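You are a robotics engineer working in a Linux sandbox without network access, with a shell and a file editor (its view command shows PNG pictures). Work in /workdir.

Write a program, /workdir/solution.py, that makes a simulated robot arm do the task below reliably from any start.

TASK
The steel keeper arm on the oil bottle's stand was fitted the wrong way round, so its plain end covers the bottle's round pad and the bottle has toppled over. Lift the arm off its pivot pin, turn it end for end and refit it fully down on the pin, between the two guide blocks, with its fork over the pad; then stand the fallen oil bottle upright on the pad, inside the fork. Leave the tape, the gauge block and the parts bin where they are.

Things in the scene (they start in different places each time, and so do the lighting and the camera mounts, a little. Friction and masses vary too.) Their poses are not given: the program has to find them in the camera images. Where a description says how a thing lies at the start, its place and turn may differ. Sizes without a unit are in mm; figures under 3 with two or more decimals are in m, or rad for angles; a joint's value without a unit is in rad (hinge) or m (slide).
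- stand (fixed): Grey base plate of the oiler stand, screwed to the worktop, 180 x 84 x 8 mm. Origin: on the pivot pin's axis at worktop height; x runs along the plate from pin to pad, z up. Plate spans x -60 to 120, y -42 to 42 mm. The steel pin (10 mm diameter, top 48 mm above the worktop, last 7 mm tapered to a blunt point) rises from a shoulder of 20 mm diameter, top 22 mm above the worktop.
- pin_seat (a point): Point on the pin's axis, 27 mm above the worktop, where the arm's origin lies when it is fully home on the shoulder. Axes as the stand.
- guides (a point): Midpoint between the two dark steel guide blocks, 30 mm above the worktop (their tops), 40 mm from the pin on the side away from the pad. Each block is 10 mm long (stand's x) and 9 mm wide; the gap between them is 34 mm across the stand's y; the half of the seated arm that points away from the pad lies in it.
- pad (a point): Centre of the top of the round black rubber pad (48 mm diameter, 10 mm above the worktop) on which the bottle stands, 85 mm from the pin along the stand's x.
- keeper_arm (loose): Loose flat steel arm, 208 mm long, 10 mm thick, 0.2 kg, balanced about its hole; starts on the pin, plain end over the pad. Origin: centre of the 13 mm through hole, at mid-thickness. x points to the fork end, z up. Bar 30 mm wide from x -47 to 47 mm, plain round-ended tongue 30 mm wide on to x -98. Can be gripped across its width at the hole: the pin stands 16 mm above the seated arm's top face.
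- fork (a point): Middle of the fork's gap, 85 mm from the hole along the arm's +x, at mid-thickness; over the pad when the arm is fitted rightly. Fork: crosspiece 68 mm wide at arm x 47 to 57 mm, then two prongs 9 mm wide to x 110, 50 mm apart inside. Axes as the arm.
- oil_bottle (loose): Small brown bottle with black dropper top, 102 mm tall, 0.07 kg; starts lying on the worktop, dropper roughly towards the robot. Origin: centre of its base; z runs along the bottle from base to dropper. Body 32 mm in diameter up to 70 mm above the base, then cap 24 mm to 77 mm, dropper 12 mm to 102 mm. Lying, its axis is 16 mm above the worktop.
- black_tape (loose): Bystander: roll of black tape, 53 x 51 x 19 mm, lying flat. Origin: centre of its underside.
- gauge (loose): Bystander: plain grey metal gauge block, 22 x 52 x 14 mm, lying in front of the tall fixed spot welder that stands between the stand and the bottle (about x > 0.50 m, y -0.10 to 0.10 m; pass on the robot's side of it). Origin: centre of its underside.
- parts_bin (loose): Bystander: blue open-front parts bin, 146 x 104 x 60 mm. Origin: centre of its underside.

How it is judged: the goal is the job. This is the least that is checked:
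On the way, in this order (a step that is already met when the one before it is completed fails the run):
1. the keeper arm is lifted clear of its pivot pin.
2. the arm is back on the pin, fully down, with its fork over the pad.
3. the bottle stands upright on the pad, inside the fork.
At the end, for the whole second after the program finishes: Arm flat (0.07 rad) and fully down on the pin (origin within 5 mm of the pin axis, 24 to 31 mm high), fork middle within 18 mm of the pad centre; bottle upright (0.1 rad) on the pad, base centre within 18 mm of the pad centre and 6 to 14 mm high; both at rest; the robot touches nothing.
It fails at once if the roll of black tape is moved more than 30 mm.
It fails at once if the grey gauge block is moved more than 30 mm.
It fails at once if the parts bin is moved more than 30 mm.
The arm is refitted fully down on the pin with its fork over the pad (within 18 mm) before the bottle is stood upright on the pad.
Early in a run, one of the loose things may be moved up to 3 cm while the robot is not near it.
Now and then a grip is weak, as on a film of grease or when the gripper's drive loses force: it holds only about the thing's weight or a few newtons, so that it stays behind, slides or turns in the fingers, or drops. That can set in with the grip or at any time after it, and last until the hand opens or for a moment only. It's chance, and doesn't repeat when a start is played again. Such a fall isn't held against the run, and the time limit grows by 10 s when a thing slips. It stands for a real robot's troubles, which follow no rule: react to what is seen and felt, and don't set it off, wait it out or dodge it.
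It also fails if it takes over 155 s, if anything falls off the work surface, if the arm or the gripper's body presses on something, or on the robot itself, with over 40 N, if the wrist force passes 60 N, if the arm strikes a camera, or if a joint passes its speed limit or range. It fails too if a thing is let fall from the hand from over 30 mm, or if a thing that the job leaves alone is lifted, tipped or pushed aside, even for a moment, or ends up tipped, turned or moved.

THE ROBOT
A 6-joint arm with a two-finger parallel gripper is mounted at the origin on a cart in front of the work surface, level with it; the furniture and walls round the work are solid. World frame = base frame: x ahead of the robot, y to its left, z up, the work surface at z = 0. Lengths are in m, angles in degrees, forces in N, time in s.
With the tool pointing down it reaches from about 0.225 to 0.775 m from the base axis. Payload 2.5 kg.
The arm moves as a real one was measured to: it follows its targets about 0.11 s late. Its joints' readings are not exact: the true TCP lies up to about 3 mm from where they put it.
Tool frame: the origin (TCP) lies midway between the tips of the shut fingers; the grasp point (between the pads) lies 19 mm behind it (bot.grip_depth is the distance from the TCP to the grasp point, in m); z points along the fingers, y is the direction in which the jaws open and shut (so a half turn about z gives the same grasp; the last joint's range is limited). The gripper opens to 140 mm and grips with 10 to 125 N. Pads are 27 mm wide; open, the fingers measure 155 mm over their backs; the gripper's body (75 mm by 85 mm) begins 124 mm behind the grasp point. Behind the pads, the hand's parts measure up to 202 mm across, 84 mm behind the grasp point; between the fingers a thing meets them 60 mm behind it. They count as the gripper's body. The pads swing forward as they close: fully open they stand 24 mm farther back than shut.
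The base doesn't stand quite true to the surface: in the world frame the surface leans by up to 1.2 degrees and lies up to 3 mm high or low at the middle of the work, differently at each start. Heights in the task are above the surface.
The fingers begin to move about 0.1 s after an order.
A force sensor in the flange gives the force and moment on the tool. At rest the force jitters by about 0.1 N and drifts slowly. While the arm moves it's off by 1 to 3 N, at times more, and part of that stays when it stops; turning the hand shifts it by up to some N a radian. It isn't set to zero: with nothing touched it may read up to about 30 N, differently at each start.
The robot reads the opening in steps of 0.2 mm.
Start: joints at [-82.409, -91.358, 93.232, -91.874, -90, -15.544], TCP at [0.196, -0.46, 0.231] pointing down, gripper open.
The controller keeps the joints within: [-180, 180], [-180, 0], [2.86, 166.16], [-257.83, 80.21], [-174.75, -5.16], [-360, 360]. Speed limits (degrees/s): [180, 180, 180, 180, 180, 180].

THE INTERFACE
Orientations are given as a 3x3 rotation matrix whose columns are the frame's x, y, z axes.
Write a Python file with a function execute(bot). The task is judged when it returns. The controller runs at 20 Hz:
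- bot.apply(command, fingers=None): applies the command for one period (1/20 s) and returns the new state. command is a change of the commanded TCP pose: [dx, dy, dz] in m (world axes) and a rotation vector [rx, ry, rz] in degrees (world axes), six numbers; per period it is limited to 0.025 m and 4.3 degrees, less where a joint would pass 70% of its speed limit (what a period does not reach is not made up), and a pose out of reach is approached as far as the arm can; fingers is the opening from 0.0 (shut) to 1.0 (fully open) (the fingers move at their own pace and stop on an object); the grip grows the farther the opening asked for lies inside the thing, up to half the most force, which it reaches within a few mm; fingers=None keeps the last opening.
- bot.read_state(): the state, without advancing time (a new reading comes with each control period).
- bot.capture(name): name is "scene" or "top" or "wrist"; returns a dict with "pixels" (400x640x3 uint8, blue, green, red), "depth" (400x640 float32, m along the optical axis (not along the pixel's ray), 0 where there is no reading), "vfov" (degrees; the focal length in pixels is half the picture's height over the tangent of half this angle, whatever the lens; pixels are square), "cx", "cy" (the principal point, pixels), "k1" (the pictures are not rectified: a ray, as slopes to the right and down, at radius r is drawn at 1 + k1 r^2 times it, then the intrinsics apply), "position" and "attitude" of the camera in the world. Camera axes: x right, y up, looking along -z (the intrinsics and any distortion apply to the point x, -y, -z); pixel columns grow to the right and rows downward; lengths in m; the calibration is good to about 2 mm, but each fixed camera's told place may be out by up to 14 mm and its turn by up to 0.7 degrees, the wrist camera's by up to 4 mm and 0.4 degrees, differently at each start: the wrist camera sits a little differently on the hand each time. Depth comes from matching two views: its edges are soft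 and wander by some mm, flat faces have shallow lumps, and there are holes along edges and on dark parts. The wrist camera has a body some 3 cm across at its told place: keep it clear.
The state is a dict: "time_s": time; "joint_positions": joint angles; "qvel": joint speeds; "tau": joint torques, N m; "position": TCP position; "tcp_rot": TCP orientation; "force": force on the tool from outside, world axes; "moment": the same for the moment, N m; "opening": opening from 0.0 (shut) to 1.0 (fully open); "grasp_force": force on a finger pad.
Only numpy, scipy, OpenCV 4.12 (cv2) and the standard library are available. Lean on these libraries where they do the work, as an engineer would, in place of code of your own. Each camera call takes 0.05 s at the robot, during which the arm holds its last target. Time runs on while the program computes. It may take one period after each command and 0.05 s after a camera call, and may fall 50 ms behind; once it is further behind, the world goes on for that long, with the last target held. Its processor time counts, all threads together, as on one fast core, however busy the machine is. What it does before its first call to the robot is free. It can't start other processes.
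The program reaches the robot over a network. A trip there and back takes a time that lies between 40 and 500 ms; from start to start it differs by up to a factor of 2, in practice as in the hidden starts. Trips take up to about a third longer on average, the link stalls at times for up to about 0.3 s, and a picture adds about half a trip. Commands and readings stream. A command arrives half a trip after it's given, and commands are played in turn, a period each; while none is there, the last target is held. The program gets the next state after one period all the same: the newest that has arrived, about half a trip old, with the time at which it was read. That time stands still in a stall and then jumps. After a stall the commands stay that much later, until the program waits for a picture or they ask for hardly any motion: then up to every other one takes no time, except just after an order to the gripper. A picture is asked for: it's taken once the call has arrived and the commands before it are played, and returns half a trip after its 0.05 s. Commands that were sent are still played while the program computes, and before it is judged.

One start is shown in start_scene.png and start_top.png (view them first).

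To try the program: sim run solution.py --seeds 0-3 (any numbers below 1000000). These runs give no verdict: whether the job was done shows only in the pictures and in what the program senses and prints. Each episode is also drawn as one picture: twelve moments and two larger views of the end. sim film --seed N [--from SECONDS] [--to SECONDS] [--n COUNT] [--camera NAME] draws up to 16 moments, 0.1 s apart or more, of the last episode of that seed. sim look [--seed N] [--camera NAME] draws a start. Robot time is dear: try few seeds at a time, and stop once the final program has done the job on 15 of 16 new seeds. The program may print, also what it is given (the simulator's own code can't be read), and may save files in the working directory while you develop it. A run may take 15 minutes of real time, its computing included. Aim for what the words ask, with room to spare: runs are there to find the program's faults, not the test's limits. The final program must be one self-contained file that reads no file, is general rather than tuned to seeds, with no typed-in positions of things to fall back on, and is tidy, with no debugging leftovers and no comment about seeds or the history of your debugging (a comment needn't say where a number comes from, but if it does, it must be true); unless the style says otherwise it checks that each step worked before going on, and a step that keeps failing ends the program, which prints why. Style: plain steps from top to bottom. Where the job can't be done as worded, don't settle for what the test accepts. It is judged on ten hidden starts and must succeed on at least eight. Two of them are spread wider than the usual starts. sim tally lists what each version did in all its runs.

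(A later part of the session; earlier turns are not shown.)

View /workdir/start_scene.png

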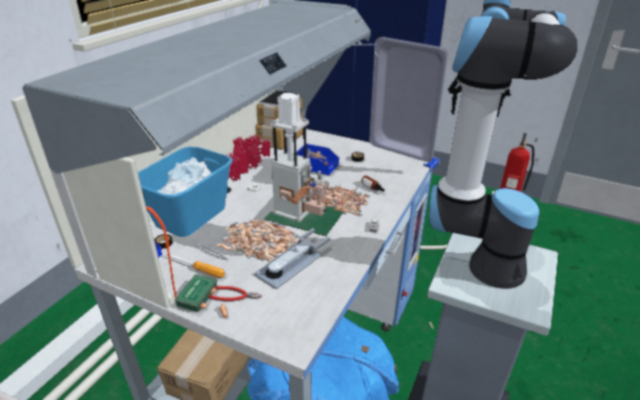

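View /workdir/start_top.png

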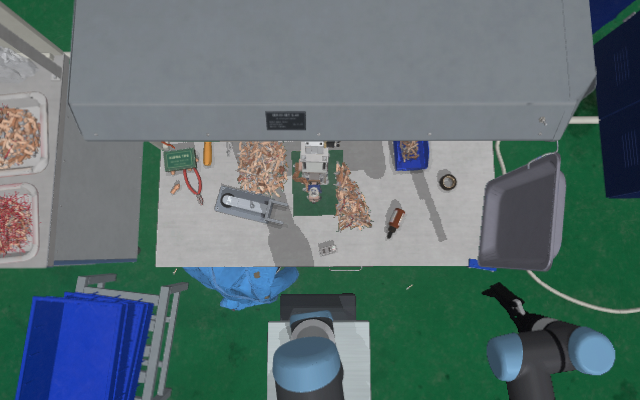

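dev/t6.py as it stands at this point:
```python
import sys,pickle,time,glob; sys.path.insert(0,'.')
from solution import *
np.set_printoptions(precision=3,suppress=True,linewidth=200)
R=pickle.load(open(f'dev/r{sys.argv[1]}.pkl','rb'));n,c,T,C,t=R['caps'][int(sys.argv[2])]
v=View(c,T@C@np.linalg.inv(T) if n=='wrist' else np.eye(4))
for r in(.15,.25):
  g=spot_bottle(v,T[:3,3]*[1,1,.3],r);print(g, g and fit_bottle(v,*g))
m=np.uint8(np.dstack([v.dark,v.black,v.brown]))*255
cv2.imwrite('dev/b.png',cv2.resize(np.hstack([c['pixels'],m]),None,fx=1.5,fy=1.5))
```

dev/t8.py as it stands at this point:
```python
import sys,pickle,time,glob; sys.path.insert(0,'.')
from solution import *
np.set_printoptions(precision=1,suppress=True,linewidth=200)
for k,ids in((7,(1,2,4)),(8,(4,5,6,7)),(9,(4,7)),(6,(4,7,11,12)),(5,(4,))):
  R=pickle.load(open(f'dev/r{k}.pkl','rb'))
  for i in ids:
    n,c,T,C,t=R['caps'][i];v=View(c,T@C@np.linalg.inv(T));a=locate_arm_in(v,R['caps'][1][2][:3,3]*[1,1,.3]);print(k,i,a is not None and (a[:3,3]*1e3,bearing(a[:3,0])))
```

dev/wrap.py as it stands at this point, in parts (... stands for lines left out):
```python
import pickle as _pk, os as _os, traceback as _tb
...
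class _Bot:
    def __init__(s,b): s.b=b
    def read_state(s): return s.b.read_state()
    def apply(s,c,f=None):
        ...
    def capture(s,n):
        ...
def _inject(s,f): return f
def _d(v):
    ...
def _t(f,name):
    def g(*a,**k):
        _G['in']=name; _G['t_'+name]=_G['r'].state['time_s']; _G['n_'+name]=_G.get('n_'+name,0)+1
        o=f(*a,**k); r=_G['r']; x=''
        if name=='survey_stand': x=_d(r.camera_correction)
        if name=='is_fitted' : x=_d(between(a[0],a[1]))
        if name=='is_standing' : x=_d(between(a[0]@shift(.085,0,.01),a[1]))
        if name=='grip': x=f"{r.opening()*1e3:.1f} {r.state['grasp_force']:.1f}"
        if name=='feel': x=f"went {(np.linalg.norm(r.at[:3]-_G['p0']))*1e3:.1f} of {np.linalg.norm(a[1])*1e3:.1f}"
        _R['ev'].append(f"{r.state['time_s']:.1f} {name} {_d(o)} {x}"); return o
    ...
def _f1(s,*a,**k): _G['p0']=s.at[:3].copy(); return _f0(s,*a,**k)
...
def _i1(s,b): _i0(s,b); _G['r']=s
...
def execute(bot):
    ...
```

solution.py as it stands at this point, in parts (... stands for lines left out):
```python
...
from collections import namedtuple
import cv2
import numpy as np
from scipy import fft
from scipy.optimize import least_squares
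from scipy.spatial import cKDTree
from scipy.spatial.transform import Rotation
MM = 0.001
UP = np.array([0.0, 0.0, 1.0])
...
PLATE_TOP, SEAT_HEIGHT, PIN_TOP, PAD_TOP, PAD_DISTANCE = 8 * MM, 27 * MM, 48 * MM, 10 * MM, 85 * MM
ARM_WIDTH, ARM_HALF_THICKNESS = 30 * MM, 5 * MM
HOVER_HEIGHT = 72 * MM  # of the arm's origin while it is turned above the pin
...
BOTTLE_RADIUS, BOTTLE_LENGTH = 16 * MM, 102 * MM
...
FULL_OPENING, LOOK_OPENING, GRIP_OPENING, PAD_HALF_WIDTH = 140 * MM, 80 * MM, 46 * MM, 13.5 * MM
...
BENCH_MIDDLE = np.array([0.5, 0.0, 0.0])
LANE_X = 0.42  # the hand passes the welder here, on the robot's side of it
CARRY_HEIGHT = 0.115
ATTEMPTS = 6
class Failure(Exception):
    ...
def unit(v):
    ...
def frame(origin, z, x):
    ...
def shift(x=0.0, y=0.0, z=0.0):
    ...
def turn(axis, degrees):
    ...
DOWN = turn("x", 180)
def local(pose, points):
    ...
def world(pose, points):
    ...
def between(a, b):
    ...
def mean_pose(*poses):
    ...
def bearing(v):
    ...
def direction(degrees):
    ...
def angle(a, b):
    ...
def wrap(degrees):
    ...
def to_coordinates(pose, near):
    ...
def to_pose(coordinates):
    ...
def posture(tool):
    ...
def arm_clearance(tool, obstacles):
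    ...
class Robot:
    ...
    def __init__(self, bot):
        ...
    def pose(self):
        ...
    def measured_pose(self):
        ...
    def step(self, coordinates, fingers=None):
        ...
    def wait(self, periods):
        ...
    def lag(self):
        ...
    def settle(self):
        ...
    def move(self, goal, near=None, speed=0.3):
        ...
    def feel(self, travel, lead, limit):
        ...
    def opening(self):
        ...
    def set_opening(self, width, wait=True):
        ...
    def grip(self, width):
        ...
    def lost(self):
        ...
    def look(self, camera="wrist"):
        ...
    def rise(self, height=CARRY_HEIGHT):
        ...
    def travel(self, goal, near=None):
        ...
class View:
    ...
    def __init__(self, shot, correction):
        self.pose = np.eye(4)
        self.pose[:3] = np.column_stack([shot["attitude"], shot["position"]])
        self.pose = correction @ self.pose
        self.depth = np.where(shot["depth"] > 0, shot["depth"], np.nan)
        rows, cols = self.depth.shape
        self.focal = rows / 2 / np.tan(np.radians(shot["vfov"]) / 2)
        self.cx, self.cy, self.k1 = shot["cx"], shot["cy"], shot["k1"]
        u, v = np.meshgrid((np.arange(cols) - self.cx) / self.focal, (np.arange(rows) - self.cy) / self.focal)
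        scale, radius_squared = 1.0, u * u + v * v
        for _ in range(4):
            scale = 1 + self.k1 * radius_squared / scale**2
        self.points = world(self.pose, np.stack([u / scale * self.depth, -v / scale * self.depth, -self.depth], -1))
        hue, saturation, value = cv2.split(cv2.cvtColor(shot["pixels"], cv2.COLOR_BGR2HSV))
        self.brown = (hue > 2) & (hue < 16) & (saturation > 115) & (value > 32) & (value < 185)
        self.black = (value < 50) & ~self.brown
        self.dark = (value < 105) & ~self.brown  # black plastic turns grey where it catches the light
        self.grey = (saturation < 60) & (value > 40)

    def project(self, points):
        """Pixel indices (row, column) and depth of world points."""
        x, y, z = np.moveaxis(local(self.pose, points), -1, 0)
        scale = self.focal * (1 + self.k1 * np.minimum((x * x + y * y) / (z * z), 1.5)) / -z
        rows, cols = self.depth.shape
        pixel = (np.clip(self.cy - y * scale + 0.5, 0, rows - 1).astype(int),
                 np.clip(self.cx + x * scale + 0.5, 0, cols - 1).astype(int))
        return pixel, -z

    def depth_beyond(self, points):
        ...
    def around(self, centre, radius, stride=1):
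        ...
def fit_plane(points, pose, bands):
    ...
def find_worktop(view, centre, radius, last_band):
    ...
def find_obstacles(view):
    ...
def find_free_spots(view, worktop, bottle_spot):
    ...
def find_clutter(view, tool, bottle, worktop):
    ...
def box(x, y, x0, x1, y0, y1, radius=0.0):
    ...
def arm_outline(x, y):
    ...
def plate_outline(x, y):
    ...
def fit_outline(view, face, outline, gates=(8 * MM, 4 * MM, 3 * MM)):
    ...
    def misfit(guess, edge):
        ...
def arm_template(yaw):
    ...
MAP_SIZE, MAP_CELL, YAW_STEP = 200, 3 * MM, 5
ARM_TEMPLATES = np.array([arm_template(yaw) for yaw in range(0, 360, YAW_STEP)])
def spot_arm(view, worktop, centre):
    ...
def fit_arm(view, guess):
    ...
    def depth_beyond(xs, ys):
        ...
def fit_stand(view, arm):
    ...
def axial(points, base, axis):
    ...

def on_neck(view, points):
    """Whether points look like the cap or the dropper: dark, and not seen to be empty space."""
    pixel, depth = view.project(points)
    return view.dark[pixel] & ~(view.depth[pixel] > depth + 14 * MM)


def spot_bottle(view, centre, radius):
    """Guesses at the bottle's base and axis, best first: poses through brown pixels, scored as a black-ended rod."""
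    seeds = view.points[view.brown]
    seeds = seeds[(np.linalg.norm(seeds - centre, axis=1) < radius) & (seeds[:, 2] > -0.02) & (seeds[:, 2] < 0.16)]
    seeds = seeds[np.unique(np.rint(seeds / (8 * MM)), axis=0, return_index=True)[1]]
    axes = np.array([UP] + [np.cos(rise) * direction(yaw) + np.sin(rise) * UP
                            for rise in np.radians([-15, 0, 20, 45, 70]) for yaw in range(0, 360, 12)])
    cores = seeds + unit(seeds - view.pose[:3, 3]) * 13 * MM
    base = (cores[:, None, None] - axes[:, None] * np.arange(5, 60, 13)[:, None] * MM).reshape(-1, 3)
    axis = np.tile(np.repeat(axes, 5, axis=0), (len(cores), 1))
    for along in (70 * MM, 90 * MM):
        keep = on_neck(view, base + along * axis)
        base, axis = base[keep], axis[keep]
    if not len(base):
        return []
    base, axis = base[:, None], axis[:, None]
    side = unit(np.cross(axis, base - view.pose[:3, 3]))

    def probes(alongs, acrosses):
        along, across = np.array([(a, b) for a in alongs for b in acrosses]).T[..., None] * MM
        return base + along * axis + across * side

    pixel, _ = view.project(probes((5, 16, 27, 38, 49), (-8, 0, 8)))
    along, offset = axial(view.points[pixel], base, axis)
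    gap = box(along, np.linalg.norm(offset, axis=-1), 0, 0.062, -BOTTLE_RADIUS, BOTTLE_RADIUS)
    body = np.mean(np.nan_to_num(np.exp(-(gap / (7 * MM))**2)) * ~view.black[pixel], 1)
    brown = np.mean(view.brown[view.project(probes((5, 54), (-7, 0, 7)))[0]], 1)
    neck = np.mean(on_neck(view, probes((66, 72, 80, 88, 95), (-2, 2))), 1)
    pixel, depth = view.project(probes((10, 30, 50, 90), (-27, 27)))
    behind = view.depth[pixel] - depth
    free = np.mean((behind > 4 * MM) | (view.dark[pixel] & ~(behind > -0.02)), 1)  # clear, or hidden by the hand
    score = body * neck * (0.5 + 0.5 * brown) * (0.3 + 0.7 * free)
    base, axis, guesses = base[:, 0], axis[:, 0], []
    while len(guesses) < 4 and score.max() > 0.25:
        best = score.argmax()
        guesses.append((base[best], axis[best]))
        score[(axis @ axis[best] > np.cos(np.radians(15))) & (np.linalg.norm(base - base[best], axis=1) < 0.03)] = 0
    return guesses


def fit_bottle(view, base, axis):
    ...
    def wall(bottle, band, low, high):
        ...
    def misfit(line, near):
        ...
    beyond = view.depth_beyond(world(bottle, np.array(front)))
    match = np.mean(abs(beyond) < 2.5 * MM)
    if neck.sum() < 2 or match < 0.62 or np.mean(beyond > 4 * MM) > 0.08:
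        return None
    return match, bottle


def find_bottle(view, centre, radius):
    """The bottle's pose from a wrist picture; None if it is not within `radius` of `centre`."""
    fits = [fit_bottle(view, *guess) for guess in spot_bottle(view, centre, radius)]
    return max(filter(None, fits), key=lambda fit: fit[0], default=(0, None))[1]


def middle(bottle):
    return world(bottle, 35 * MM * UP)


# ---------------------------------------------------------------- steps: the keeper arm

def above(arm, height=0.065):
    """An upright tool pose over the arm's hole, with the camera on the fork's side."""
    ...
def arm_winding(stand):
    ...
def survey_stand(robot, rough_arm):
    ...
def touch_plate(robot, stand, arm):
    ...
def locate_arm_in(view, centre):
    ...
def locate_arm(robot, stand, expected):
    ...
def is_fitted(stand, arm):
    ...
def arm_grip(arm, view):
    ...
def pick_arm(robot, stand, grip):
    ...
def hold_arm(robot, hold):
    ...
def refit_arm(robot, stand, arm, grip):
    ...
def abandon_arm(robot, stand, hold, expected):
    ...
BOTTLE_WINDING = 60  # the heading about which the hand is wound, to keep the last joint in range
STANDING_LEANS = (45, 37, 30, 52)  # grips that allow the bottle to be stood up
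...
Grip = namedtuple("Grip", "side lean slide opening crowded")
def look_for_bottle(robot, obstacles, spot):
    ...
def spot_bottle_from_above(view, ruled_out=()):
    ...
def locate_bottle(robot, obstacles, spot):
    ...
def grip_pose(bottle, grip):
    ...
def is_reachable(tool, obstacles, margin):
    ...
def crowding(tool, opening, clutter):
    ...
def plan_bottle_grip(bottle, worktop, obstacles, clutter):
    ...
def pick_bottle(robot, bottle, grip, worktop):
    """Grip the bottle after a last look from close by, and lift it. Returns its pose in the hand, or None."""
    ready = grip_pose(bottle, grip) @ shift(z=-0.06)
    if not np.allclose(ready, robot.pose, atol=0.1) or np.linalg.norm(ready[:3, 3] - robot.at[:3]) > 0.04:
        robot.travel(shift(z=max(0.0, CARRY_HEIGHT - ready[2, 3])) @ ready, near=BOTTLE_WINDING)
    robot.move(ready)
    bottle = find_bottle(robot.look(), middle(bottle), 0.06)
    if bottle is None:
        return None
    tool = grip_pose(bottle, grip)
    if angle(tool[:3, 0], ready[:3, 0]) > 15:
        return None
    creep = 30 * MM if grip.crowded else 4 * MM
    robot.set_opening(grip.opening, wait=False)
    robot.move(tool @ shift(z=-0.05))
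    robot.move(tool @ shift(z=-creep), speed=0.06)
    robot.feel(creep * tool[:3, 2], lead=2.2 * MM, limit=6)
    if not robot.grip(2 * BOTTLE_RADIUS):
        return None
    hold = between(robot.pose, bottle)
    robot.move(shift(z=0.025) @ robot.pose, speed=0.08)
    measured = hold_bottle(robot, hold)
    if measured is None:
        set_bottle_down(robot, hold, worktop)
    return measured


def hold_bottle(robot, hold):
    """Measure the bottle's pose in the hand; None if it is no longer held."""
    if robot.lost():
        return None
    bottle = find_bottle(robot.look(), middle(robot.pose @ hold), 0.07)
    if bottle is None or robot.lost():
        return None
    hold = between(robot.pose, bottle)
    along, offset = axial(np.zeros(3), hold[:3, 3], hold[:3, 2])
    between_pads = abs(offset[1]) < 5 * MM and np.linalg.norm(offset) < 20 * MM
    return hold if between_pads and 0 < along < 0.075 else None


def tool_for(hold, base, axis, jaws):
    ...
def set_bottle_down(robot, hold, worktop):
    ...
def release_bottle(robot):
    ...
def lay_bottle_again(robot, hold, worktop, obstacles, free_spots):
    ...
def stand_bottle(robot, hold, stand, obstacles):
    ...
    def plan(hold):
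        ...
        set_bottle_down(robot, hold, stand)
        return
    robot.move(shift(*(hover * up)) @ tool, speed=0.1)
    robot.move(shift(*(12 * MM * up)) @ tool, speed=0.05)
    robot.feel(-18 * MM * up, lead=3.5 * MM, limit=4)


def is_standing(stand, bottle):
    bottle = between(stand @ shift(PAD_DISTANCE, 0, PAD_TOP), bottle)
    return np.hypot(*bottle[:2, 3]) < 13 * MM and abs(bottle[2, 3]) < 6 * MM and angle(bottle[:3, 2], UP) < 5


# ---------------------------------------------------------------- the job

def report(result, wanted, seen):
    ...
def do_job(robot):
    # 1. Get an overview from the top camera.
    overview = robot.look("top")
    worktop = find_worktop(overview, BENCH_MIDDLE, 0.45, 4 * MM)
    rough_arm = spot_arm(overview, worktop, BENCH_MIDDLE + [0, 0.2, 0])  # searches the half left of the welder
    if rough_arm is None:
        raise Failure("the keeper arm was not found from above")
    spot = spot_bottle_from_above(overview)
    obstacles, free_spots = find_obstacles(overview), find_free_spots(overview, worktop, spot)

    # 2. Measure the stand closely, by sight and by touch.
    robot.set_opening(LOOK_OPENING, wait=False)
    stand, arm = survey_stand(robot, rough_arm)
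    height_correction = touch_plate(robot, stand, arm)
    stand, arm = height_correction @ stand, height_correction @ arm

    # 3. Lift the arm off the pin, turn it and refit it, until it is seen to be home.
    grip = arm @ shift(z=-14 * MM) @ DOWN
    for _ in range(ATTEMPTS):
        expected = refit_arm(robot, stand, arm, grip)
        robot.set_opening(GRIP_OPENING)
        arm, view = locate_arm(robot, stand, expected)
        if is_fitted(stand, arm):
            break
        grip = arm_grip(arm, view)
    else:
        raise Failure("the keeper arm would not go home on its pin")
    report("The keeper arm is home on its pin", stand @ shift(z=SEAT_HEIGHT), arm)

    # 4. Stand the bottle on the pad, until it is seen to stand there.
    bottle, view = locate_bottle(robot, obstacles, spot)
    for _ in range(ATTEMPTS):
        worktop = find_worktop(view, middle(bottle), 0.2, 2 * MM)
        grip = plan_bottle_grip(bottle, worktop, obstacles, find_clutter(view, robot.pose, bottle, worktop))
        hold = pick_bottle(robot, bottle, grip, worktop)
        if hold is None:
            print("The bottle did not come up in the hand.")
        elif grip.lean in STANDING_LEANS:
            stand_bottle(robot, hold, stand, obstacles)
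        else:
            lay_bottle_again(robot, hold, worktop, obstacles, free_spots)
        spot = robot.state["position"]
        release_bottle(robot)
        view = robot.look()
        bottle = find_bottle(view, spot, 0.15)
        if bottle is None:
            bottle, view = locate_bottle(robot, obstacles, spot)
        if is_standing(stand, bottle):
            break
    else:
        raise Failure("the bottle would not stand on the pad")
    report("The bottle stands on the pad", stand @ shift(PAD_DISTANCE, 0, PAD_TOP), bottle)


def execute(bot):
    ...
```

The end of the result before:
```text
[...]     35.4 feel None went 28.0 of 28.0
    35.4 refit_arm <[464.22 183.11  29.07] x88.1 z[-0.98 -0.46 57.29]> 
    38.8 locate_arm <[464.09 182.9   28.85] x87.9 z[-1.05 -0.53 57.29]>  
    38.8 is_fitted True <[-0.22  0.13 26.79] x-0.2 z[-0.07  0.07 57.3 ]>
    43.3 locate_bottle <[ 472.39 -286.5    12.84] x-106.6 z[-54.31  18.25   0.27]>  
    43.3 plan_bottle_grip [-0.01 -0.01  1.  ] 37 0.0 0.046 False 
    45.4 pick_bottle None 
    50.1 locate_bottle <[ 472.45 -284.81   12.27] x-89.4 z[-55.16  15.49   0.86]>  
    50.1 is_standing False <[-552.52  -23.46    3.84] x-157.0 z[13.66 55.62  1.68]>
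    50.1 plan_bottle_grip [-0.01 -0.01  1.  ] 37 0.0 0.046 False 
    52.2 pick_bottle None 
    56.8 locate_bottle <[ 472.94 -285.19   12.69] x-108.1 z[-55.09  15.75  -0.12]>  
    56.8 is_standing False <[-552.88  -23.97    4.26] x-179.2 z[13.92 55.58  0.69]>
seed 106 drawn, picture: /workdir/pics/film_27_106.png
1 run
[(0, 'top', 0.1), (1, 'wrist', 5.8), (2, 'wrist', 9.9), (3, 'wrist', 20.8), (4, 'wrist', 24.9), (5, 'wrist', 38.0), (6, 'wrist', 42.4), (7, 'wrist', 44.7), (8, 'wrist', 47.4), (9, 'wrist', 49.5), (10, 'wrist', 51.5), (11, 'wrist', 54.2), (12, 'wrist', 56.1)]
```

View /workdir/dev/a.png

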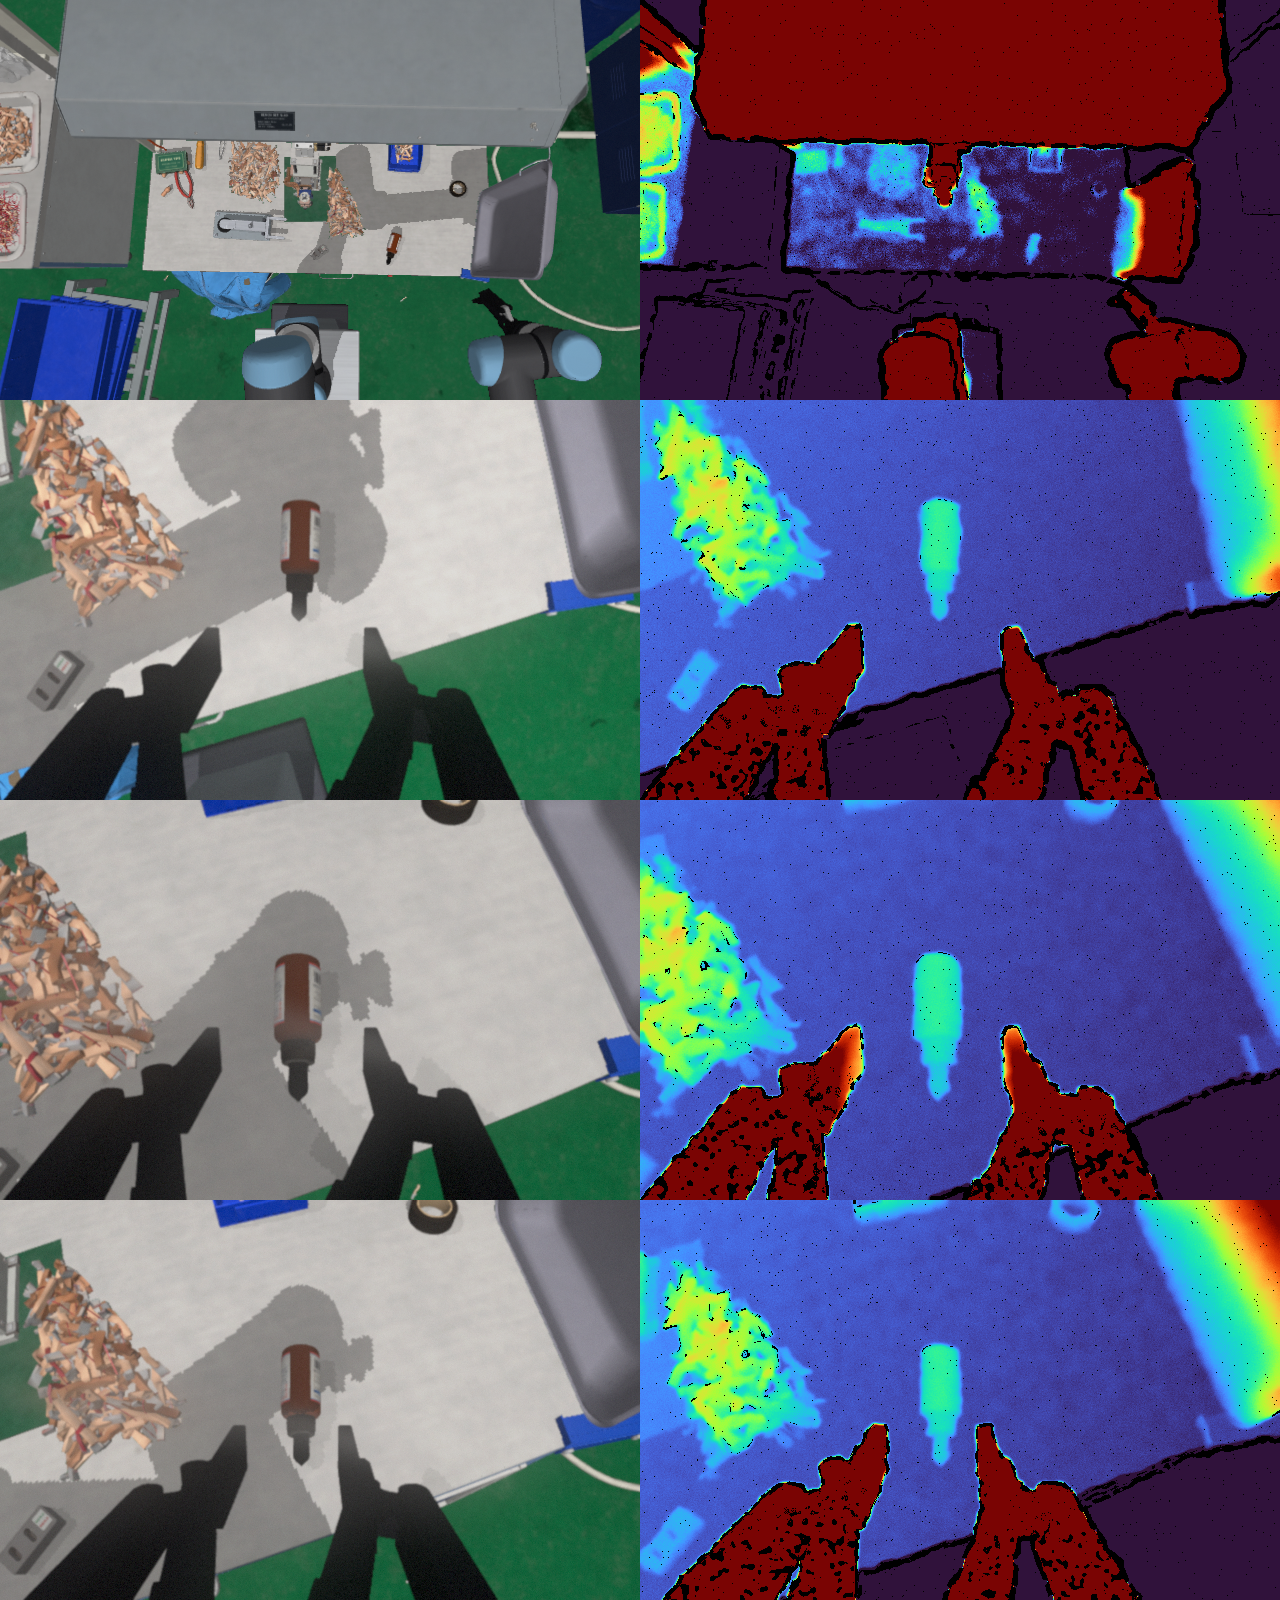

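```bash
cd /workdir; python3 - <<'E'
s=open('solution.py').read()
def rep(a,b):
    global s
    assert s.count(a)==1,(a,s.count(a)); s=s.replace(a,b)
def cut(a,b,new):
    global s
    i=s.index(a);j=s.index(b,i); s=s[:i]+new+s[j:]
cut("        hue, saturation, value = cv2","\n    def project",'''        hue, saturation, value = cv2.split(cv2.cvtColor(shot["pixels"], cv2.COLOR_BGR2HSV))
        # Glare on the lens pales every colour and lifts black to grey, but leaves hues as they are.
        _, green, red = cv2.split(cv2.blur(shot["pixels"], (3, 3)).astype(np.int16))
        rich_brown = (hue > 2) & (hue < 16) & (saturation > 115) & (value > 32)
        pale_brown = (hue < 13) & (red - green > 14)
        self.brown = (rich_brown | pale_brown) & (value < 190)
        self.black, self.dark, self.dim = ((value < limit) & ~self.brown for limit in (50, 105, 160))
        self.grey = (saturation < 60) & (value > 40)
''')
cut('    """Whether points look like the cap',"\n\ndef spot_bottle(",'''    """Whether points look like the cap or the dropper: dark and not seen to be empty, or dim and seen to be solid."""
    pixel, depth = view.project(points)
    beyond = view.depth[pixel] - depth
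    return (view.dark[pixel] & ~(beyond > 14 * MM)) | (view.dim[pixel] & (beyond > -20 * MM) & (beyond < 3 * MM))
''')
open('solution.py','w').write(s)
E
cat > dev/t11.py <<'E'
import sys,pickle,time,glob; sys.path.insert(0,'.')
from solution import *
from multiprocessing import Pool
np.set_printoptions(precision=1,suppress=True,linewidth=200)
def haze(c,a):
    c=dict(c);y,x=np.mgrid[:400,:640];w=a*np.exp(-((x-300)**2+(y-200)**2)/2/130**2)[...,None];c['pixels']=np.uint8(c['pixels']*(1-w)+215*w);return c
def job(k):
  R=pickle.load(open(f'dev/r{k}.pkl','rb'));out=[]
  for i,(n,c,T,C,t) in enumerate(R['caps'][:20]):
    o=[]
    if n=='top':
      for a in(0,.3,.45):
        v=View(haze(c,a),np.eye(4));g=spot_bottle_from_above(v);r=spot_arm(v,find_worktop(v,BENCH_MIDDLE,.45,.004),BENCH_MIDDLE+[0,.2,0]);o.append((g is not None and (g*1e3).round().tolist(),r is not None and ((r[:2,3]*1e3).round().tolist(),round(bearing(r[:3,0])))))
      out.append(f'{k} {i} TOP {o}');continue
    if i<4: continue
    ts=[];bs=[]
    for a in(0,.3,.45):
      t0=time.process_time();b=find_bottle(View(haze(c,a),T@C@np.linalg.inv(T)),T[:3,3]*[1,1,.3],.25);ts.append(round(time.process_time()-t0,1));bs.append(b)
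    if any(b is not None for b in bs):
      ref=next(b for b in bs if b is not None)
      out.append(f'{k} {i} {ref[:3,3]*1e3} {[None if b is None else (round(float(np.linalg.norm(b[:3,3]-ref[:3,3])*1e3),1),round(float(angle(b[:3,2],ref[:3,2])),1)) for b in bs]} {ts}')
    elif max(ts)>.8: out.append(f'{k} {i} slow {ts}')
  return '\n'.join(out)
with Pool(4) as p: print('\n'.join(p.map(job,[1,2,3,4,5,6,7,8,9,10,11,12])))
E
OMP_NUM_THREADS=1 OPENBLAS_NUM_THREADS=1 python3 dev/t11.py
```

```text
1 0 TOP [([441.0, -255.0, 19.0], ([440.0, 242.0], -85)), ([441.0, -255.0, 19.0], ([437.0, 245.0], -85)), ([441.0, -255.0, 19.0], ([437.0, 245.0], -85))]
1 6 [ 501.1 -255.5   12.9] [(0.0, 0.0), (0.0, 0.0), (0.1, 0.1)] [0.4, 0.4, 0.3]
1 7 [ 500.7 -256.5   11.9] [(0.0, 0.0), (0.0, 0.0), (0.0, 0.0)] [0.6, 0.5, 0.4]
1 8 [ 501.4 -256.7   35.9] [(0.0, 0.0), (0.0, 0.0), (0.0, 0.0)] [0.8, 0.8, 0.6]
1 9 [430.1 336.9  58.4] [(0.0, 0.0), (0.0, 0.0), (0.2, 0.0)] [0.4, 0.5, 0.4]
1 10 [430.6 337.6   9.7] [(0.0, 0.0), (0.2, 0.1), (0.2, 0.0)] [0.4, 0.3, 0.3]
2 0 TOP [([597.0, -259.0, 12.0], ([485.0, 223.0], -120)), ([597.0, -259.0, 12.0], ([485.0, 223.0], -120)), ([597.0, -259.0, 12.0], ([485.0, 223.0], -120))]
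2 7 [ 632.1 -262.1   14. ] [(0.0, 0.0), (0.0, 0.0), (0.0, 0.0)] [1.4, 1.1, 0.9]
2 8 [ 631.5 -262.8   12.8] [(0.0, 0.0), (0.0, 0.0), (0.1, 0.0)] [1.1, 0.8, 0.7]
2 9 [ 631.4 -262.4   36.6] [(0.0, 0.0), (0.2, 0.4), (0.2, 0.4)] [0.6, 0.5, 0.5]
2 10 [508.5 294.5  64. ] [(0.0, 0.0), (0.1, 0.0), (0.1, 0.0)] [0.6, 0.6, 0.5]
2 11 [509.4 295.1  15.9] [(0.0, 0.0), (0.1, 0.0), (0.1, 0.0)] [0.7, 0.6, 0.5]
3 0 TOP [([477.0, -279.0, 9.0], ([509.0, 221.0], -120)), ([476.0, -272.0, 10.0], ([509.0, 221.0], -120)), ([476.0, -272.0, 10.0], ([509.0, 221.0], -120))]
3 6 [ 539.9 -290.9   21. ] [(0.0, 0.0), (0.0, 0.0), (0.0, 0.0)] [0.6, 0.6, 1.1]
3 7 [ 540.1 -292.8   20.5] [(0.0, 0.0), (0.0, 0.0), (0.1, 0.0)] [0.8, 0.5, 0.5]
3 9 [ 539.6 -293.1   20.3] [(0.0, 0.0), (0.1, 0.0), (0.1, 0.0)] [0.5, 0.5, 0.5]
3 10 [ 539.8 -292.9   20.5] [(0.0, 0.0), (0.1, 0.0), (0.2, 0.0)] [0.5, 0.5, 0.4]
3 11 [ 540.5 -292.4   44.9] [(0.0, 0.0), (0.0, 0.0), (0.0, 0.0)] [0.5, 0.5, 0.6]
3 12 [552.9 292.5  62.6] [(0.0, 0.0), (0.0, 0.0), (0.2, 0.0)] [0.6, 0.6, 0.5]
3 13 [553.1 293.2  14.3] [(0.0, 0.0), (0.1, 0.2), (0.1, 0.2)] [0.8, 0.6, 0.5]
4 0 TOP [([600.0, -295.0, 5.0], ([467.0, 167.0], -60)), ([604.0, -296.0, 4.0], ([464.0, 173.0], -60)), ([600.0, -295.0, 5.0], ([464.0, 173.0], -60))]
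4 6 [ 666.  -330.4   15.4] [(0.0, 0.0), (0.0, 0.1), (0.0, 0.1)] [1.1, 1.4, 1.2]
4 7 TOP [([626.0, -304.0, 1.0], ([467.0, 170.0], 120)), ([626.0, -304.0, 1.0], ([467.0, 170.0], 120)), ([620.0, -309.0, -1.0], ([467.0, 170.0], 120))]
4 8 [ 667.4 -329.1   15.7] [(0.0, 0.0), (0.1, 0.0), (0.0, 0.0)] [1.1, 0.8, 1.2]
4 9 [ 666.5 -330.5   14.9] [(0.0, 0.0), (0.0, 0.0), (0.0, 0.0)] [0.3, 0.3, 0.3]
4 10 [ 668.1 -330.4   14.4] [(0.0, 0.0), (0.0, 0.0), (0.0, 0.0)] [0.4, 0.3, 0.3]
4 11 [ 667.6 -330.9   15.1] [(0.0, 0.0), (0.0, 0.0), (0.1, 0.0)] [0.4, 0.3, 0.3]
4 12 [ 667.2 -331.    14.8] [(0.0, 0.0), (0.0, 0.0), (0.0, 0.0)] [0.3, 0.2, 0.2]
4 13 [ 668.3 -331.2   39. ] [(0.0, 0.0), (0.1, 0.0), (0.1, 0.0)] [0.3, 0.4, 0.3]
4 14 [436.9 224.9  61.8] [(0.0, 0.0), (0.0, 0.0), (0.1, 0.0)] [1.2, 0.8, 0.9]
4 15 [435.2 225.6  14.2] [(0.0, 0.0), None, None] [1.0, 0.6, 0.5]
5 0 TOP [([531.0, -326.0, 20.0], ([446.0, 176.0], -100)), ([526.0, -330.0, 20.0], ([446.0, 176.0], -100)), ([531.0, -326.0, 20.0], ([446.0, 176.0], -100))]
5 8 [ 577.  -305.1   18.2] [(0.0, 0.0), (0.0, 0.0), (0.0, 0.0)] [1.0, 0.6, 0.6]
5 9 [ 578.4 -305.6   18.3] [(0.0, 0.0), (0.0, 0.0), (0.0, 0.0)] [0.4, 0.5, 0.4]
5 10 [ 578.7 -304.8   42.3] [(0.0, 0.0), (0.0, 0.0), (0.0, 0.0)] [0.4, 0.5, 0.5]
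5 11 [ 574.3 -279.7   18.3] [(0.0, 0.0), (0.0, 0.0), (0.0, 0.0)] [0.8, 0.7, 0.8]
5 12 [ 573.  -280.7   17.6] [(0.0, 0.0), (0.0, 0.0), (0.1, 0.0)] [0.8, 0.6, 0.6]
5 13 [ 573.5 -280.5   41.9] [(0.0, 0.0), (0.0, 0.0), (0.1, 0.0)] [0.7, 0.7, 0.7]
5 14 slow [1.2, 1.1, 0.9]
5 15 [388.8 -40.   23.4] [(0.0, 0.0), (0.0, 0.0), (0.0, 0.0)] [0.4, 0.4, 0.4]
5 16 [388.4 -41.4  21.5] [(0.0, 0.0), (0.1, 0.0), (0.1, 0.0)] [0.9, 0.8, 0.8]
5 17 [388.4 -41.3  45.9] [(0.0, 0.0), (0.0, 0.0), (0.0, 0.0)] [0.9, 0.8, 1.1]
5 18 [456.5 265.2  65.9] [(0.0, 0.0), (0.0, 0.1), (0.0, 0.1)] [0.8, 0.6, 0.6]
5 19 [455.5 264.1  17.3] [(0.0, 0.0), (0.1, 0.0), (0.1, 0.0)] [0.8, 0.7, 0.6]
6 0 TOP [([556.0, -280.0, 4.0], ([494.0, 173.0], -105)), ([557.0, -287.0, 5.0], ([494.0, 176.0], -105)), ([557.0, -287.0, 5.0], ([494.0, 176.0], -105))]
6 5 slow [0.8, 0.9, 0.6]
6 8 [ 556.9 -296.6   11. ] [(0.0, 0.0), (0.0, 0.0), (0.0, 0.0)] [1.1, 0.8, 0.7]
6 9 [ 556.1 -295.8   10.4] [(0.0, 0.0), (0.1, 0.0), (0.1, 0.0)] [1.2, 0.8, 1.1]
6 10 [ 557.6 -295.5   34.5] [(0.0, 0.0), (0.1, 0.0), (0.1, 0.1)] [0.6, 0.5, 0.5]
6 11 slow [1.2, 1.3, 1.0]
6 12 [403.9 -53.8  16.7] [(0.0, 0.0), (0.0, 0.0), (0.0, 0.0)] [0.4, 0.4, 0.3]
6 13 [403.6 -55.1  14.5] [(0.0, 0.0), (0.0, 0.0), (0.0, 0.0)] [0.4, 0.4, 0.4]
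6 14 [404.4 -54.3  38.5] [(0.0, 0.0), (0.0, 0.1), (0.0, 0.0)] [0.5, 0.4, 0.4]
6 15 [ 454.3 -280.    10.5] [(0.0, 0.0), (0.0, 0.0), (2.1, 2.7)] [0.3, 0.4, 0.4]
6 16 [ 452.9 -280.7   10.4] [(0.0, 0.0), (0.0, 0.0), (0.0, 0.0)] [0.4, 0.4, 0.4]
6 17 [ 454.  -280.6   30.4] [(0.0, 0.0), (0.1, 0.1), (0.1, 0.1)] [0.5, 0.6, 0.5]
6 18 [511.  253.9  65. ] [(0.0, 0.0), (0.2, 0.1), (0.2, 0.1)] [0.7, 0.7, 0.5]
6 19 [510.9 253.1  15.3] [(0.0, 0.0), (0.0, 0.0), (0.0, 0.0)] [0.8, 0.7, 0.7]
7 0 TOP [([394.0, -364.0, 12.0], ([425.0, 173.0], -70)), ([394.0, -364.0, 12.0], ([425.0, 173.0], -70)), ([394.0, -364.0, 12.0], ([425.0, 173.0], -70))]
8 0 TOP [([502.0, -251.0, 21.0], ([419.0, 239.0], -70)), ([502.0, -252.0, 21.0], ([419.0, 239.0], -70)), ([502.0, -252.0, 21.0], ([419.0, 239.0], -70))]
8 6 slow [1.0, 0.7, 0.8]
9 0 TOP [([687.0, 204.0, 49.0], ([421.0, 217.0], -105)), ([590.0, -230.0, 15.0], ([421.0, 217.0], -105)), ([590.0, -235.0, 20.0], ([421.0, 217.0], -105))]
9 8 [ 598.1 -257.8   15.5] [(0.0, 0.0), (0.0, 0.0), (0.2, 0.0)] [1.7, 1.0, 1.6]
9 9 [ 597.8 -257.3   14.8] [(0.0, 0.0), (0.0, 0.0), (0.0, 0.0)] [1.2, 1.2, 1.0]
9 10 [ 598.2 -257.3   39.2] [(0.0, 0.0), (0.0, 0.0), (0.0, 0.0)] [0.7, 0.7, 0.6]
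9 11 [444.6 301.8  19.3] [(0.0, 0.0), (0.2, 0.0), (0.1, 0.0)] [0.7, 0.5, 0.5]
9 12 [449.1 297.4  18. ] [(0.0, 0.0), (0.9, 0.1), (1.3, 0.1)] [0.3, 0.3, 0.3]
10 0 TOP [([502.0, -251.0, 21.0], ([419.0, 239.0], -70)), ([502.0, -252.0, 21.0], ([419.0, 239.0], -70)), ([502.0, -252.0, 21.0], ([419.0, 239.0], -70))]
10 9 [ 548.5 -250.6   17.4] [(0.0, 0.0), (0.0, 0.0), (0.0, 0.0)] [0.7, 0.6, 0.6]
10 10 [ 549.1 -251.    16.8] [(0.0, 0.0), (0.0, 0.0), (0.0, 0.0)] [1.2, 1.0, 1.0]
10 11 [ 549.8 -250.    40.5] [(0.0, 0.0), (0.0, 0.0), (0.0, 0.0)] [0.9, 0.9, 0.8]
10 15 TOP [([617.0, -84.0, 26.0], ([419.0, 239.0], 105)), ([617.0, -84.0, 26.0], ([419.0, 239.0], 105)), ([617.0, -84.0, 26.0], ([419.0, 239.0], 105))]
10 16 slow [0.9, 0.7, 0.5]
11 0 TOP [([394.0, -364.0, 12.0], ([425.0, 173.0], -70)), ([394.0, -364.0, 12.0], ([425.0, 173.0], -70)), ([394.0, -364.0, 12.0], ([425.0, 173.0], -70))]
11 9 [ 428.6 -378.5   20.9] [(0.0, 0.0), (0.0, 0.0), (0.1, 0.0)] [0.3, 0.3, 0.3]
11 10 [ 427.9 -377.    20.3] [(0.0, 0.0), (0.0, 0.0), (0.0, 0.0)] [0.3, 0.3, 0.3]
11 11 [ 427.8 -378.4   44.2] [(0.0, 0.0), (0.0, 0.0), (0.0, 0.0)] [0.3, 0.3, 0.3]
11 12 [332.1 340.   17.6] [None, (0.0, 0.0), (0.0, 0.0)] [1.3, 0.7, 0.5]
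11 16 TOP [([632.0, -70.0, 8.0], ([428.0, 173.0], 105)), ([633.0, -69.0, 9.0], ([428.0, 173.0], 105)), ([626.0, -69.0, 11.0], ([428.0, 173.0], 105))]
11 17 slow [0.9, 0.6, 0.6]
11 19 slow [0.9, 0.5, 0.5]
12 0 TOP [([412.0, -274.0, 2.0], ([464.0, 176.0], -95)), ([411.0, -270.0, 2.0], ([461.0, 176.0], -95)), ([418.0, -271.0, 2.0], ([461.0, 176.0], -95))]
12 6 [ 472.4 -286.5   12.8] [(0.0, 0.0), (0.1, 0.0), (0.1, 0.1)] [0.4, 0.3, 0.3]
12 7 [ 473.  -286.1   12.7] [(0.0, 0.0), None, None] [0.5, 0.4, 0.4]
12 8 [ 471.9 -285.6   12.7] [(0.0, 0.0), (0.0, 0.0), (0.0, 0.0)] [0.4, 0.4, 0.4]
12 9 [ 472.3 -284.8   12.3] [(0.0, 0.0), (0.0, 0.0), (0.1, 0.0)] [0.5, 0.3, 0.3]
12 10 [ 473.1 -285.8   12.7] [(0.0, 0.0), (0.2, 0.0), None] [0.5, 0.5, 0.4]
12 11 [ 472.1 -284.8   13. ] [(0.0, 0.0), (0.0, 0.0), (0.0, 0.0)] [0.4, 0.4, 0.3]
12 12 [ 472.8 -285.2   12.7] [(0.0, 0.0), (0.1, 0.0), (0.1, 0.0)] [0.4, 0.3, 0.3]
```

```bash
cd /workdir; python3 - <<'E'
s=open('solution.py').read()
def rep(a,b):
    global s
    assert s.count(a)==1,(a,s.count(a)); s=s.replace(a,b)
def cut(a,b,new):
    global s
    i=s.index(a);j=s.index(b,i); s=s[:i]+new+s[j:]
rep('''    neck = np.mean(on_neck(view, probes((66, 72, 80, 88, 95), (-2, 2))), 1)
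''','''    neck_points = probes((66, 72, 80, 88, 95), (-2, 2))
    pixel, _ = view.project(neck_points)
    neck = np.mean(on_neck(view, neck_points) * (0.55 + 0.3 * view.dark[pixel] + 0.15 * view.black[pixel]), 1)
''')
rep("while len(guesses) < 4 and score.max() > 0.25:","while len(guesses) < 8 and score.max() > 0.15:")
cut("    fits = [fit_bottle","\n\ndef middle",'''    best_match, bottle = 0.0, None
    for guess in spot_bottle(view, centre, radius):
        fit = fit_bottle(view, *guess)
        if fit is not None and fit[0] > best_match:
            best_match, bottle = fit
        if best_match > 0.75:
            break
    return bottle
''')
open('solution.py','w').write(s)
E
OMP_NUM_THREADS=1 OPENBLAS_NUM_THREADS=1 python3 dev/t11.py > dev/o.txt; grep -c . dev/o.txt; grep -E 'TOP|None|slow' dev/o.txt; grep -E '\(([1-9][0-9.]*), |, [1-9]\.[0-9]\)' dev/o.txt | grep -v TOP
```

```text
100
1 0 TOP [([441.0, -255.0, 19.0], ([440.0, 242.0], -85)), ([441.0, -255.0, 19.0], ([437.0, 245.0], -85)), ([450.0, -255.0, 22.0], ([437.0, 245.0], -85))]
2 0 TOP [([597.0, -259.0, 12.0], ([485.0, 223.0], -120)), ([597.0, -259.0, 12.0], ([485.0, 223.0], -120)), ([597.0, -259.0, 12.0], ([485.0, 223.0], -120))]
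3 0 TOP [([477.0, -279.0, 9.0], ([509.0, 221.0], -120)), ([476.0, -272.0, 10.0], ([509.0, 221.0], -120)), ([476.0, -272.0, 10.0], ([509.0, 221.0], -120))]
3 5 slow [1.1, 0.9, 1.0]
3 6 [ 539.9 -290.9   21. ] [(0.0, 0.0), (0.0, 0.0), None] [0.8, 0.6, 0.6]
3 8 slow [0.9, 0.9, 0.9]
3 10 [ 539.8 -292.9   20.5] [(0.0, 0.0), (0.1, 0.0), None] [0.5, 0.4, 0.7]
4 0 TOP [([598.0, -297.0, 2.0], ([467.0, 167.0], -60)), ([604.0, -296.0, 4.0], ([464.0, 173.0], -60)), ([598.0, -297.0, 2.0], ([464.0, 173.0], -60))]
4 5 slow [0.9, 0.7, 0.9]
4 6 [ 666.  -330.4   15.4] [(0.0, 0.0), (0.0, 0.1), None] [1.3, 1.3, 1.2]
4 7 TOP [([626.0, -304.0, 1.0], ([467.0, 170.0], 120)), ([626.0, -304.0, 1.0], ([467.0, 170.0], 120)), ([627.0, -309.0, -1.0], ([467.0, 170.0], 120))]
4 8 [ 667.4 -329.1   15.7] [(0.0, 0.0), (0.1, 0.0), None] [0.9, 0.9, 1.3]
4 11 [ 667.6 -330.9   15.1] [(0.0, 0.0), (0.0, 0.0), None] [0.3, 0.3, 0.4]
4 15 [435.2 225.6  14.2] [(0.0, 0.0), None, None] [1.5, 0.9, 0.8]
5 0 TOP [([531.0, -326.0, 20.0], ([446.0, 176.0], -100)), ([526.0, -330.0, 20.0], ([446.0, 176.0], -100)), ([525.0, -331.0, 20.0], ([446.0, 176.0], -100))]
5 7 slow [0.9, 0.9, 1.0]
5 14 slow [2.1, 1.5, 1.6]
6 0 TOP [([557.0, -287.0, 5.0], ([494.0, 173.0], -105)), ([557.0, -287.0, 5.0], ([494.0, 176.0], -105)), ([557.0, -287.0, 5.0], ([494.0, 176.0], -105))]
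6 5 slow [1.7, 0.9, 1.3]
6 7 slow [1.2, 0.8, 1.7]
6 9 [ 556.1 -295.8   10.4] [(0.0, 0.0), (0.1, 0.1), None] [1.1, 1.0, 1.0]
6 11 slow [2.2, 1.2, 1.6]
7 0 TOP [([394.0, -364.0, 12.0], ([425.0, 173.0], -70)), ([394.0, -364.0, 12.0], ([425.0, 173.0], -70)), ([394.0, -364.0, 12.0], ([425.0, 173.0], -70))]
7 4 slow [0.7, 0.8, 1.1]
8 0 TOP [([502.0, -251.0, 21.0], ([419.0, 239.0], -70)), ([502.0, -252.0, 21.0], ([419.0, 239.0], -70)), ([502.0, -252.0, 21.0], ([419.0, 239.0], -70))]
8 6 slow [1.7, 1.3, 0.9]
9 0 TOP [([590.0, -230.0, 15.0], ([421.0, 217.0], -105)), ([590.0, -230.0, 15.0], ([421.0, 217.0], -105)), ([590.0, -235.0, 20.0], ([421.0, 217.0], -105))]
10 0 TOP [([502.0, -251.0, 21.0], ([419.0, 239.0], -70)), ([502.0, -252.0, 21.0], ([419.0, 239.0], -70)), ([502.0, -252.0, 21.0], ([419.0, 239.0], -70))]
10 6 slow [0.9, 0.9, 0.6]
10 8 slow [0.9, 0.9, 0.6]
10 15 TOP [([617.0, -84.0, 26.0], ([419.0, 239.0], 105)), ([617.0, -84.0, 26.0], ([419.0, 239.0], 105)), ([617.0, -84.0, 26.0], ([419.0, 239.0], 105))]
10 16 slow [1.2, 1.0, 2.1]
11 0 TOP [([394.0, -364.0, 12.0], ([425.0, 173.0], -70)), ([394.0, -364.0, 12.0], ([425.0, 173.0], -70)), ([394.0, -364.0, 12.0], ([425.0, 173.0], -70))]
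11 6 slow [0.9, 0.7, 1.0]
11 12 [332.1 340.   17.6] [None, (0.0, 0.0), (0.0, 0.0)] [1.7, 0.9, 0.6]
11 16 TOP [([651.0, -63.0, 0.0], ([428.0, 173.0], 105)), ([633.0, -69.0, 9.0], ([428.0, 173.0], 105)), ([626.0, -69.0, 11.0], ([428.0, 173.0], 105))]
11 17 slow [1.7, 0.9, 0.8]
11 18 slow [1.5, 0.8, 1.5]
11 19 slow [1.6, 0.7, 0.9]
12 0 TOP [([411.0, -270.0, 2.0], ([464.0, 176.0], -95)), ([411.0, -270.0, 2.0], ([461.0, 176.0], -95)), ([418.0, -271.0, 2.0], ([461.0, 176.0], -95))]
12 5 slow [0.7, 1.3, 0.6]
12 7 [ 473.  -286.1   12.7] [(0.0, 0.0), None, None] [0.3, 0.8, 1.0]
12 10 [ 473.1 -285.8   12.7] [(0.0, 0.0), (0.2, 0.0), None] [0.3, 0.3, 0.7]
9 12 [449.1 297.4  18. ] [(0.0, 0.0), (0.9, 0.1), (1.3, 0.1)] [0.2, 0.2, 0.2]
```

```bash
cd /workdir; python3 - <<'E'
s=open('solution.py').read()
def rep(a,b):
    global s
    assert s.count(a)==1,(a,s.count(a)); s=s.replace(a,b)
def cut(a,b,new):
    global s
    i=s.index(a);j=s.index(b,i); s=s[:i]+new+s[j:]
rep('''    return (view.dark[pixel] & ~(beyond > 14 * MM)) | (view.dim[pixel] & (beyond > -20 * MM) & (beyond < 3 * MM))''',
'''    elsewhere = (beyond > 14 * MM) | (beyond < -35 * MM)
    return (view.dark[pixel] & ~elsewhere) | (view.dim[pixel] & (beyond > -20 * MM) & (beyond < 3 * MM))''')
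rep("dark and not seen to be empty, or dim and seen to be solid.","dark with no depth against it, or dim with depth for it.")
cut("def find_bottle","\n\ndef middle",'''def find_bottle(view, centre, radius, expected=None):
    """The bottle's pose from a wrist picture, about where it is expected or within `radius` of `centre`, or None."""
    def guesses():
        if expected is not None:
            yield expected[:3, 3], expected[:3, 2]
        yield from spot_bottle(view, centre, radius)

    best_match, bottle = 0.0, None
    for guess in guesses():
        fit = fit_bottle(view, *guess)
        if fit is not None and fit[0] > best_match:
            best_match, bottle = fit
        if best_match > 0.75:
            break
    return bottle
''')
rep("find_bottle(robot.look(), middle(bottle), 0.06)","find_bottle(robot.look(), middle(bottle), 0.06, expected=bottle)")
rep('''    bottle = find_bottle(robot.look(), middle(robot.pose @ hold), 0.07)''','''    bottle = find_bottle(robot.look(), middle(robot.pose @ hold), 0.07, expected=robot.pose @ hold)''')
rep("find_bottle(view, spot, 0.15)","find_bottle(view, spot, 0.15, expected=on_pad)")
rep('''    bottle, view = locate_bottle(robot, obstacles, spot)
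    for _''','''    on_pad = stand @ shift(PAD_DISTANCE, 0, PAD_TOP)
    bottle, view = locate_bottle(robot, obstacles, spot)
    for _''')
rep('stands on the pad", stand @ shift(PAD_DISTANCE, 0, PAD_TOP), bottle','stands on the pad", on_pad, bottle')
rep('''def is_standing(stand, bottle):
    bottle = between(stand @ shift(PAD_DISTANCE, 0, PAD_TOP), bottle)''','''def is_standing(on_pad, bottle):
    bottle = between(on_pad, bottle)''')
rep("if is_standing(stand, bottle)","if is_standing(on_pad, bottle)")
open('solution.py','w').write(s)
E
sed -i 's/between(a\[0\]@shift(.085,0,.01),a\[1\])/between(a[0],a[1])/' dev/wrap.py
OMP_NUM_THREADS=1 OPENBLAS_NUM_THREADS=1 python3 dev/t11.py > dev/o.txt; grep -vE 'TOP|slow' dev/o.txt | wc -l; grep -E 'TOP|None' dev/o.txt; grep -E '\(([1-9][0-9.]*), |, [1-9]\.[0-9]\)' dev/o.txt | grep -v TOP; python3 dev/t6.py 11 12 2>&1 | head -3; python3 - <<'E'
import sys,pickle; sys.path.insert(0,'.')
from solution import *
n,c,T,C,t=pickle.load(open('dev/r4.pkl','rb'))['caps'][15]
y,x=np.mgrid[:400,:640]
for a in(0,.3,.45):
  d=dict(c);w=a*np.exp(-((x-300)**2+(y-200)**2)/2/130**2)[...,None];d['pixels']=np.uint8(c['pixels']*(1-w)+215*w)
  print(fit_bottle(View(d,T@C@np.linalg.inv(T)),np.array([.437,.225,.012]),UP))
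E
```

```text
67
1 0 TOP [([441.0, -255.0, 19.0], ([440.0, 242.0], -85)), ([441.0, -255.0, 19.0], ([437.0, 245.0], -85)), ([450.0, -255.0, 22.0], ([437.0, 245.0], -85))]
2 0 TOP [([597.0, -259.0, 12.0], ([485.0, 223.0], -120)), ([597.0, -259.0, 12.0], ([485.0, 223.0], -120)), ([597.0, -259.0, 12.0], ([485.0, 223.0], -120))]
3 0 TOP [([477.0, -279.0, 9.0], ([509.0, 221.0], -120)), ([476.0, -272.0, 10.0], ([509.0, 221.0], -120)), ([476.0, -272.0, 10.0], ([509.0, 221.0], -120))]
4 0 TOP [([598.0, -297.0, 2.0], ([467.0, 167.0], -60)), ([604.0, -296.0, 4.0], ([464.0, 173.0], -60)), ([598.0, -297.0, 2.0], ([464.0, 173.0], -60))]
4 7 TOP [([626.0, -304.0, 1.0], ([467.0, 170.0], 120)), ([626.0, -304.0, 1.0], ([467.0, 170.0], 120)), ([627.0, -309.0, -1.0], ([467.0, 170.0], 120))]
5 0 TOP [([531.0, -326.0, 20.0], ([446.0, 176.0], -100)), ([526.0, -330.0, 20.0], ([446.0, 176.0], -100)), ([525.0, -331.0, 20.0], ([446.0, 176.0], -100))]
6 0 TOP [([557.0, -287.0, 5.0], ([494.0, 173.0], -105)), ([557.0, -287.0, 5.0], ([494.0, 176.0], -105)), ([557.0, -287.0, 5.0], ([494.0, 176.0], -105))]
7 0 TOP [([394.0, -364.0, 12.0], ([425.0, 173.0], -70)), ([394.0, -364.0, 12.0], ([425.0, 173.0], -70)), ([394.0, -364.0, 12.0], ([425.0, 173.0], -70))]
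8 0 TOP [([502.0, -251.0, 21.0], ([419.0, 239.0], -70)), ([502.0, -252.0, 21.0], ([419.0, 239.0], -70)), ([502.0, -252.0, 21.0], ([419.0, 239.0], -70))]
9 0 TOP [([590.0, -230.0, 15.0], ([421.0, 217.0], -105)), ([590.0, -230.0, 15.0], ([421.0, 217.0], -105)), ([590.0, -235.0, 20.0], ([421.0, 217.0], -105))]
10 0 TOP [([502.0, -251.0, 21.0], ([419.0, 239.0], -70)), ([502.0, -252.0, 21.0], ([419.0, 239.0], -70)), ([502.0, -252.0, 21.0], ([419.0, 239.0], -70))]
10 15 TOP [([617.0, -84.0, 26.0], ([419.0, 239.0], 105)), ([617.0, -84.0, 26.0], ([419.0, 239.0], 105)), ([617.0, -84.0, 26.0], ([419.0, 239.0], 105))]
11 0 TOP [([394.0, -364.0, 12.0], ([425.0, 173.0], -70)), ([394.0, -364.0, 12.0], ([425.0, 173.0], -70)), ([394.0, -364.0, 12.0], ([425.0, 173.0], -70))]
11 16 TOP [([651.0, -63.0, 0.0], ([428.0, 173.0], 105)), ([633.0, -69.0, 9.0], ([428.0, 173.0], 105)), ([626.0, -69.0, 11.0], ([428.0, 173.0], 105))]
12 0 TOP [([411.0, -270.0, 2.0], ([464.0, 176.0], -95)), ([411.0, -270.0, 2.0], ([461.0, 176.0], -95)), ([418.0, -271.0, 2.0], ([461.0, 176.0], -95))]
12 7 [ 473.  -286.1   12.7] [(0.0, 0.0), None, None] [0.2, 0.7, 0.5]
12 10 [ 473.1 -285.8   12.7] [(0.0, 0.0), (0.2, 0.0), None] [0.2, 0.2, 0.7]
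9 12 [449.1 297.4  18. ] [(0.0, 0.0), (0.9, 0.1), (1.3, 0.1)] [0.2, 0.2, 0.2]
Traceback (most recent call last):
  File "/workdir/dev/t6.py", line 7, in <module>
    g=spot_bottle(v,T[:3,3]*[1,1,.3],r);print(g, g and fit_bottle(v,*g))
(np.float64(0.8222222222222222), array([[-0.99783751,  0.06023599,  0.02630441,  0.43530876],
       [-0.06016381, -0.99818228,  0.00352772,  0.22557031],
       [ 0.02646909,  0.00193751,  0.99964775,  0.01423853],
       [ 0.        ,  0.        ,  0.        ,  1.        ]]))
(np.float64(0.8222222222222222), array([[-0.99783378,  0.06029552,  0.02630948,  0.43530942],
       [-0.06022113, -0.99817853,  0.00361158,  0.22556818],
       [ 0.02647932,  0.00201937,  0.99964732,  0.0142722 ],
       [ 0.        ,  0.        ,  0.        ,  1.        ]]))
(np.float64(0.8222222222222222), array([[-0.99783378,  0.06029552,  0.02630948,  0.43530964],
       [-0.06022113, -0.99817853,  0.00361158,  0.22556821],
       [ 0.02647932,  0.00201937,  0.99964732,  0.01428079],
       [ 0.        ,  0.        ,  0.        ,  1.        ]]))
```

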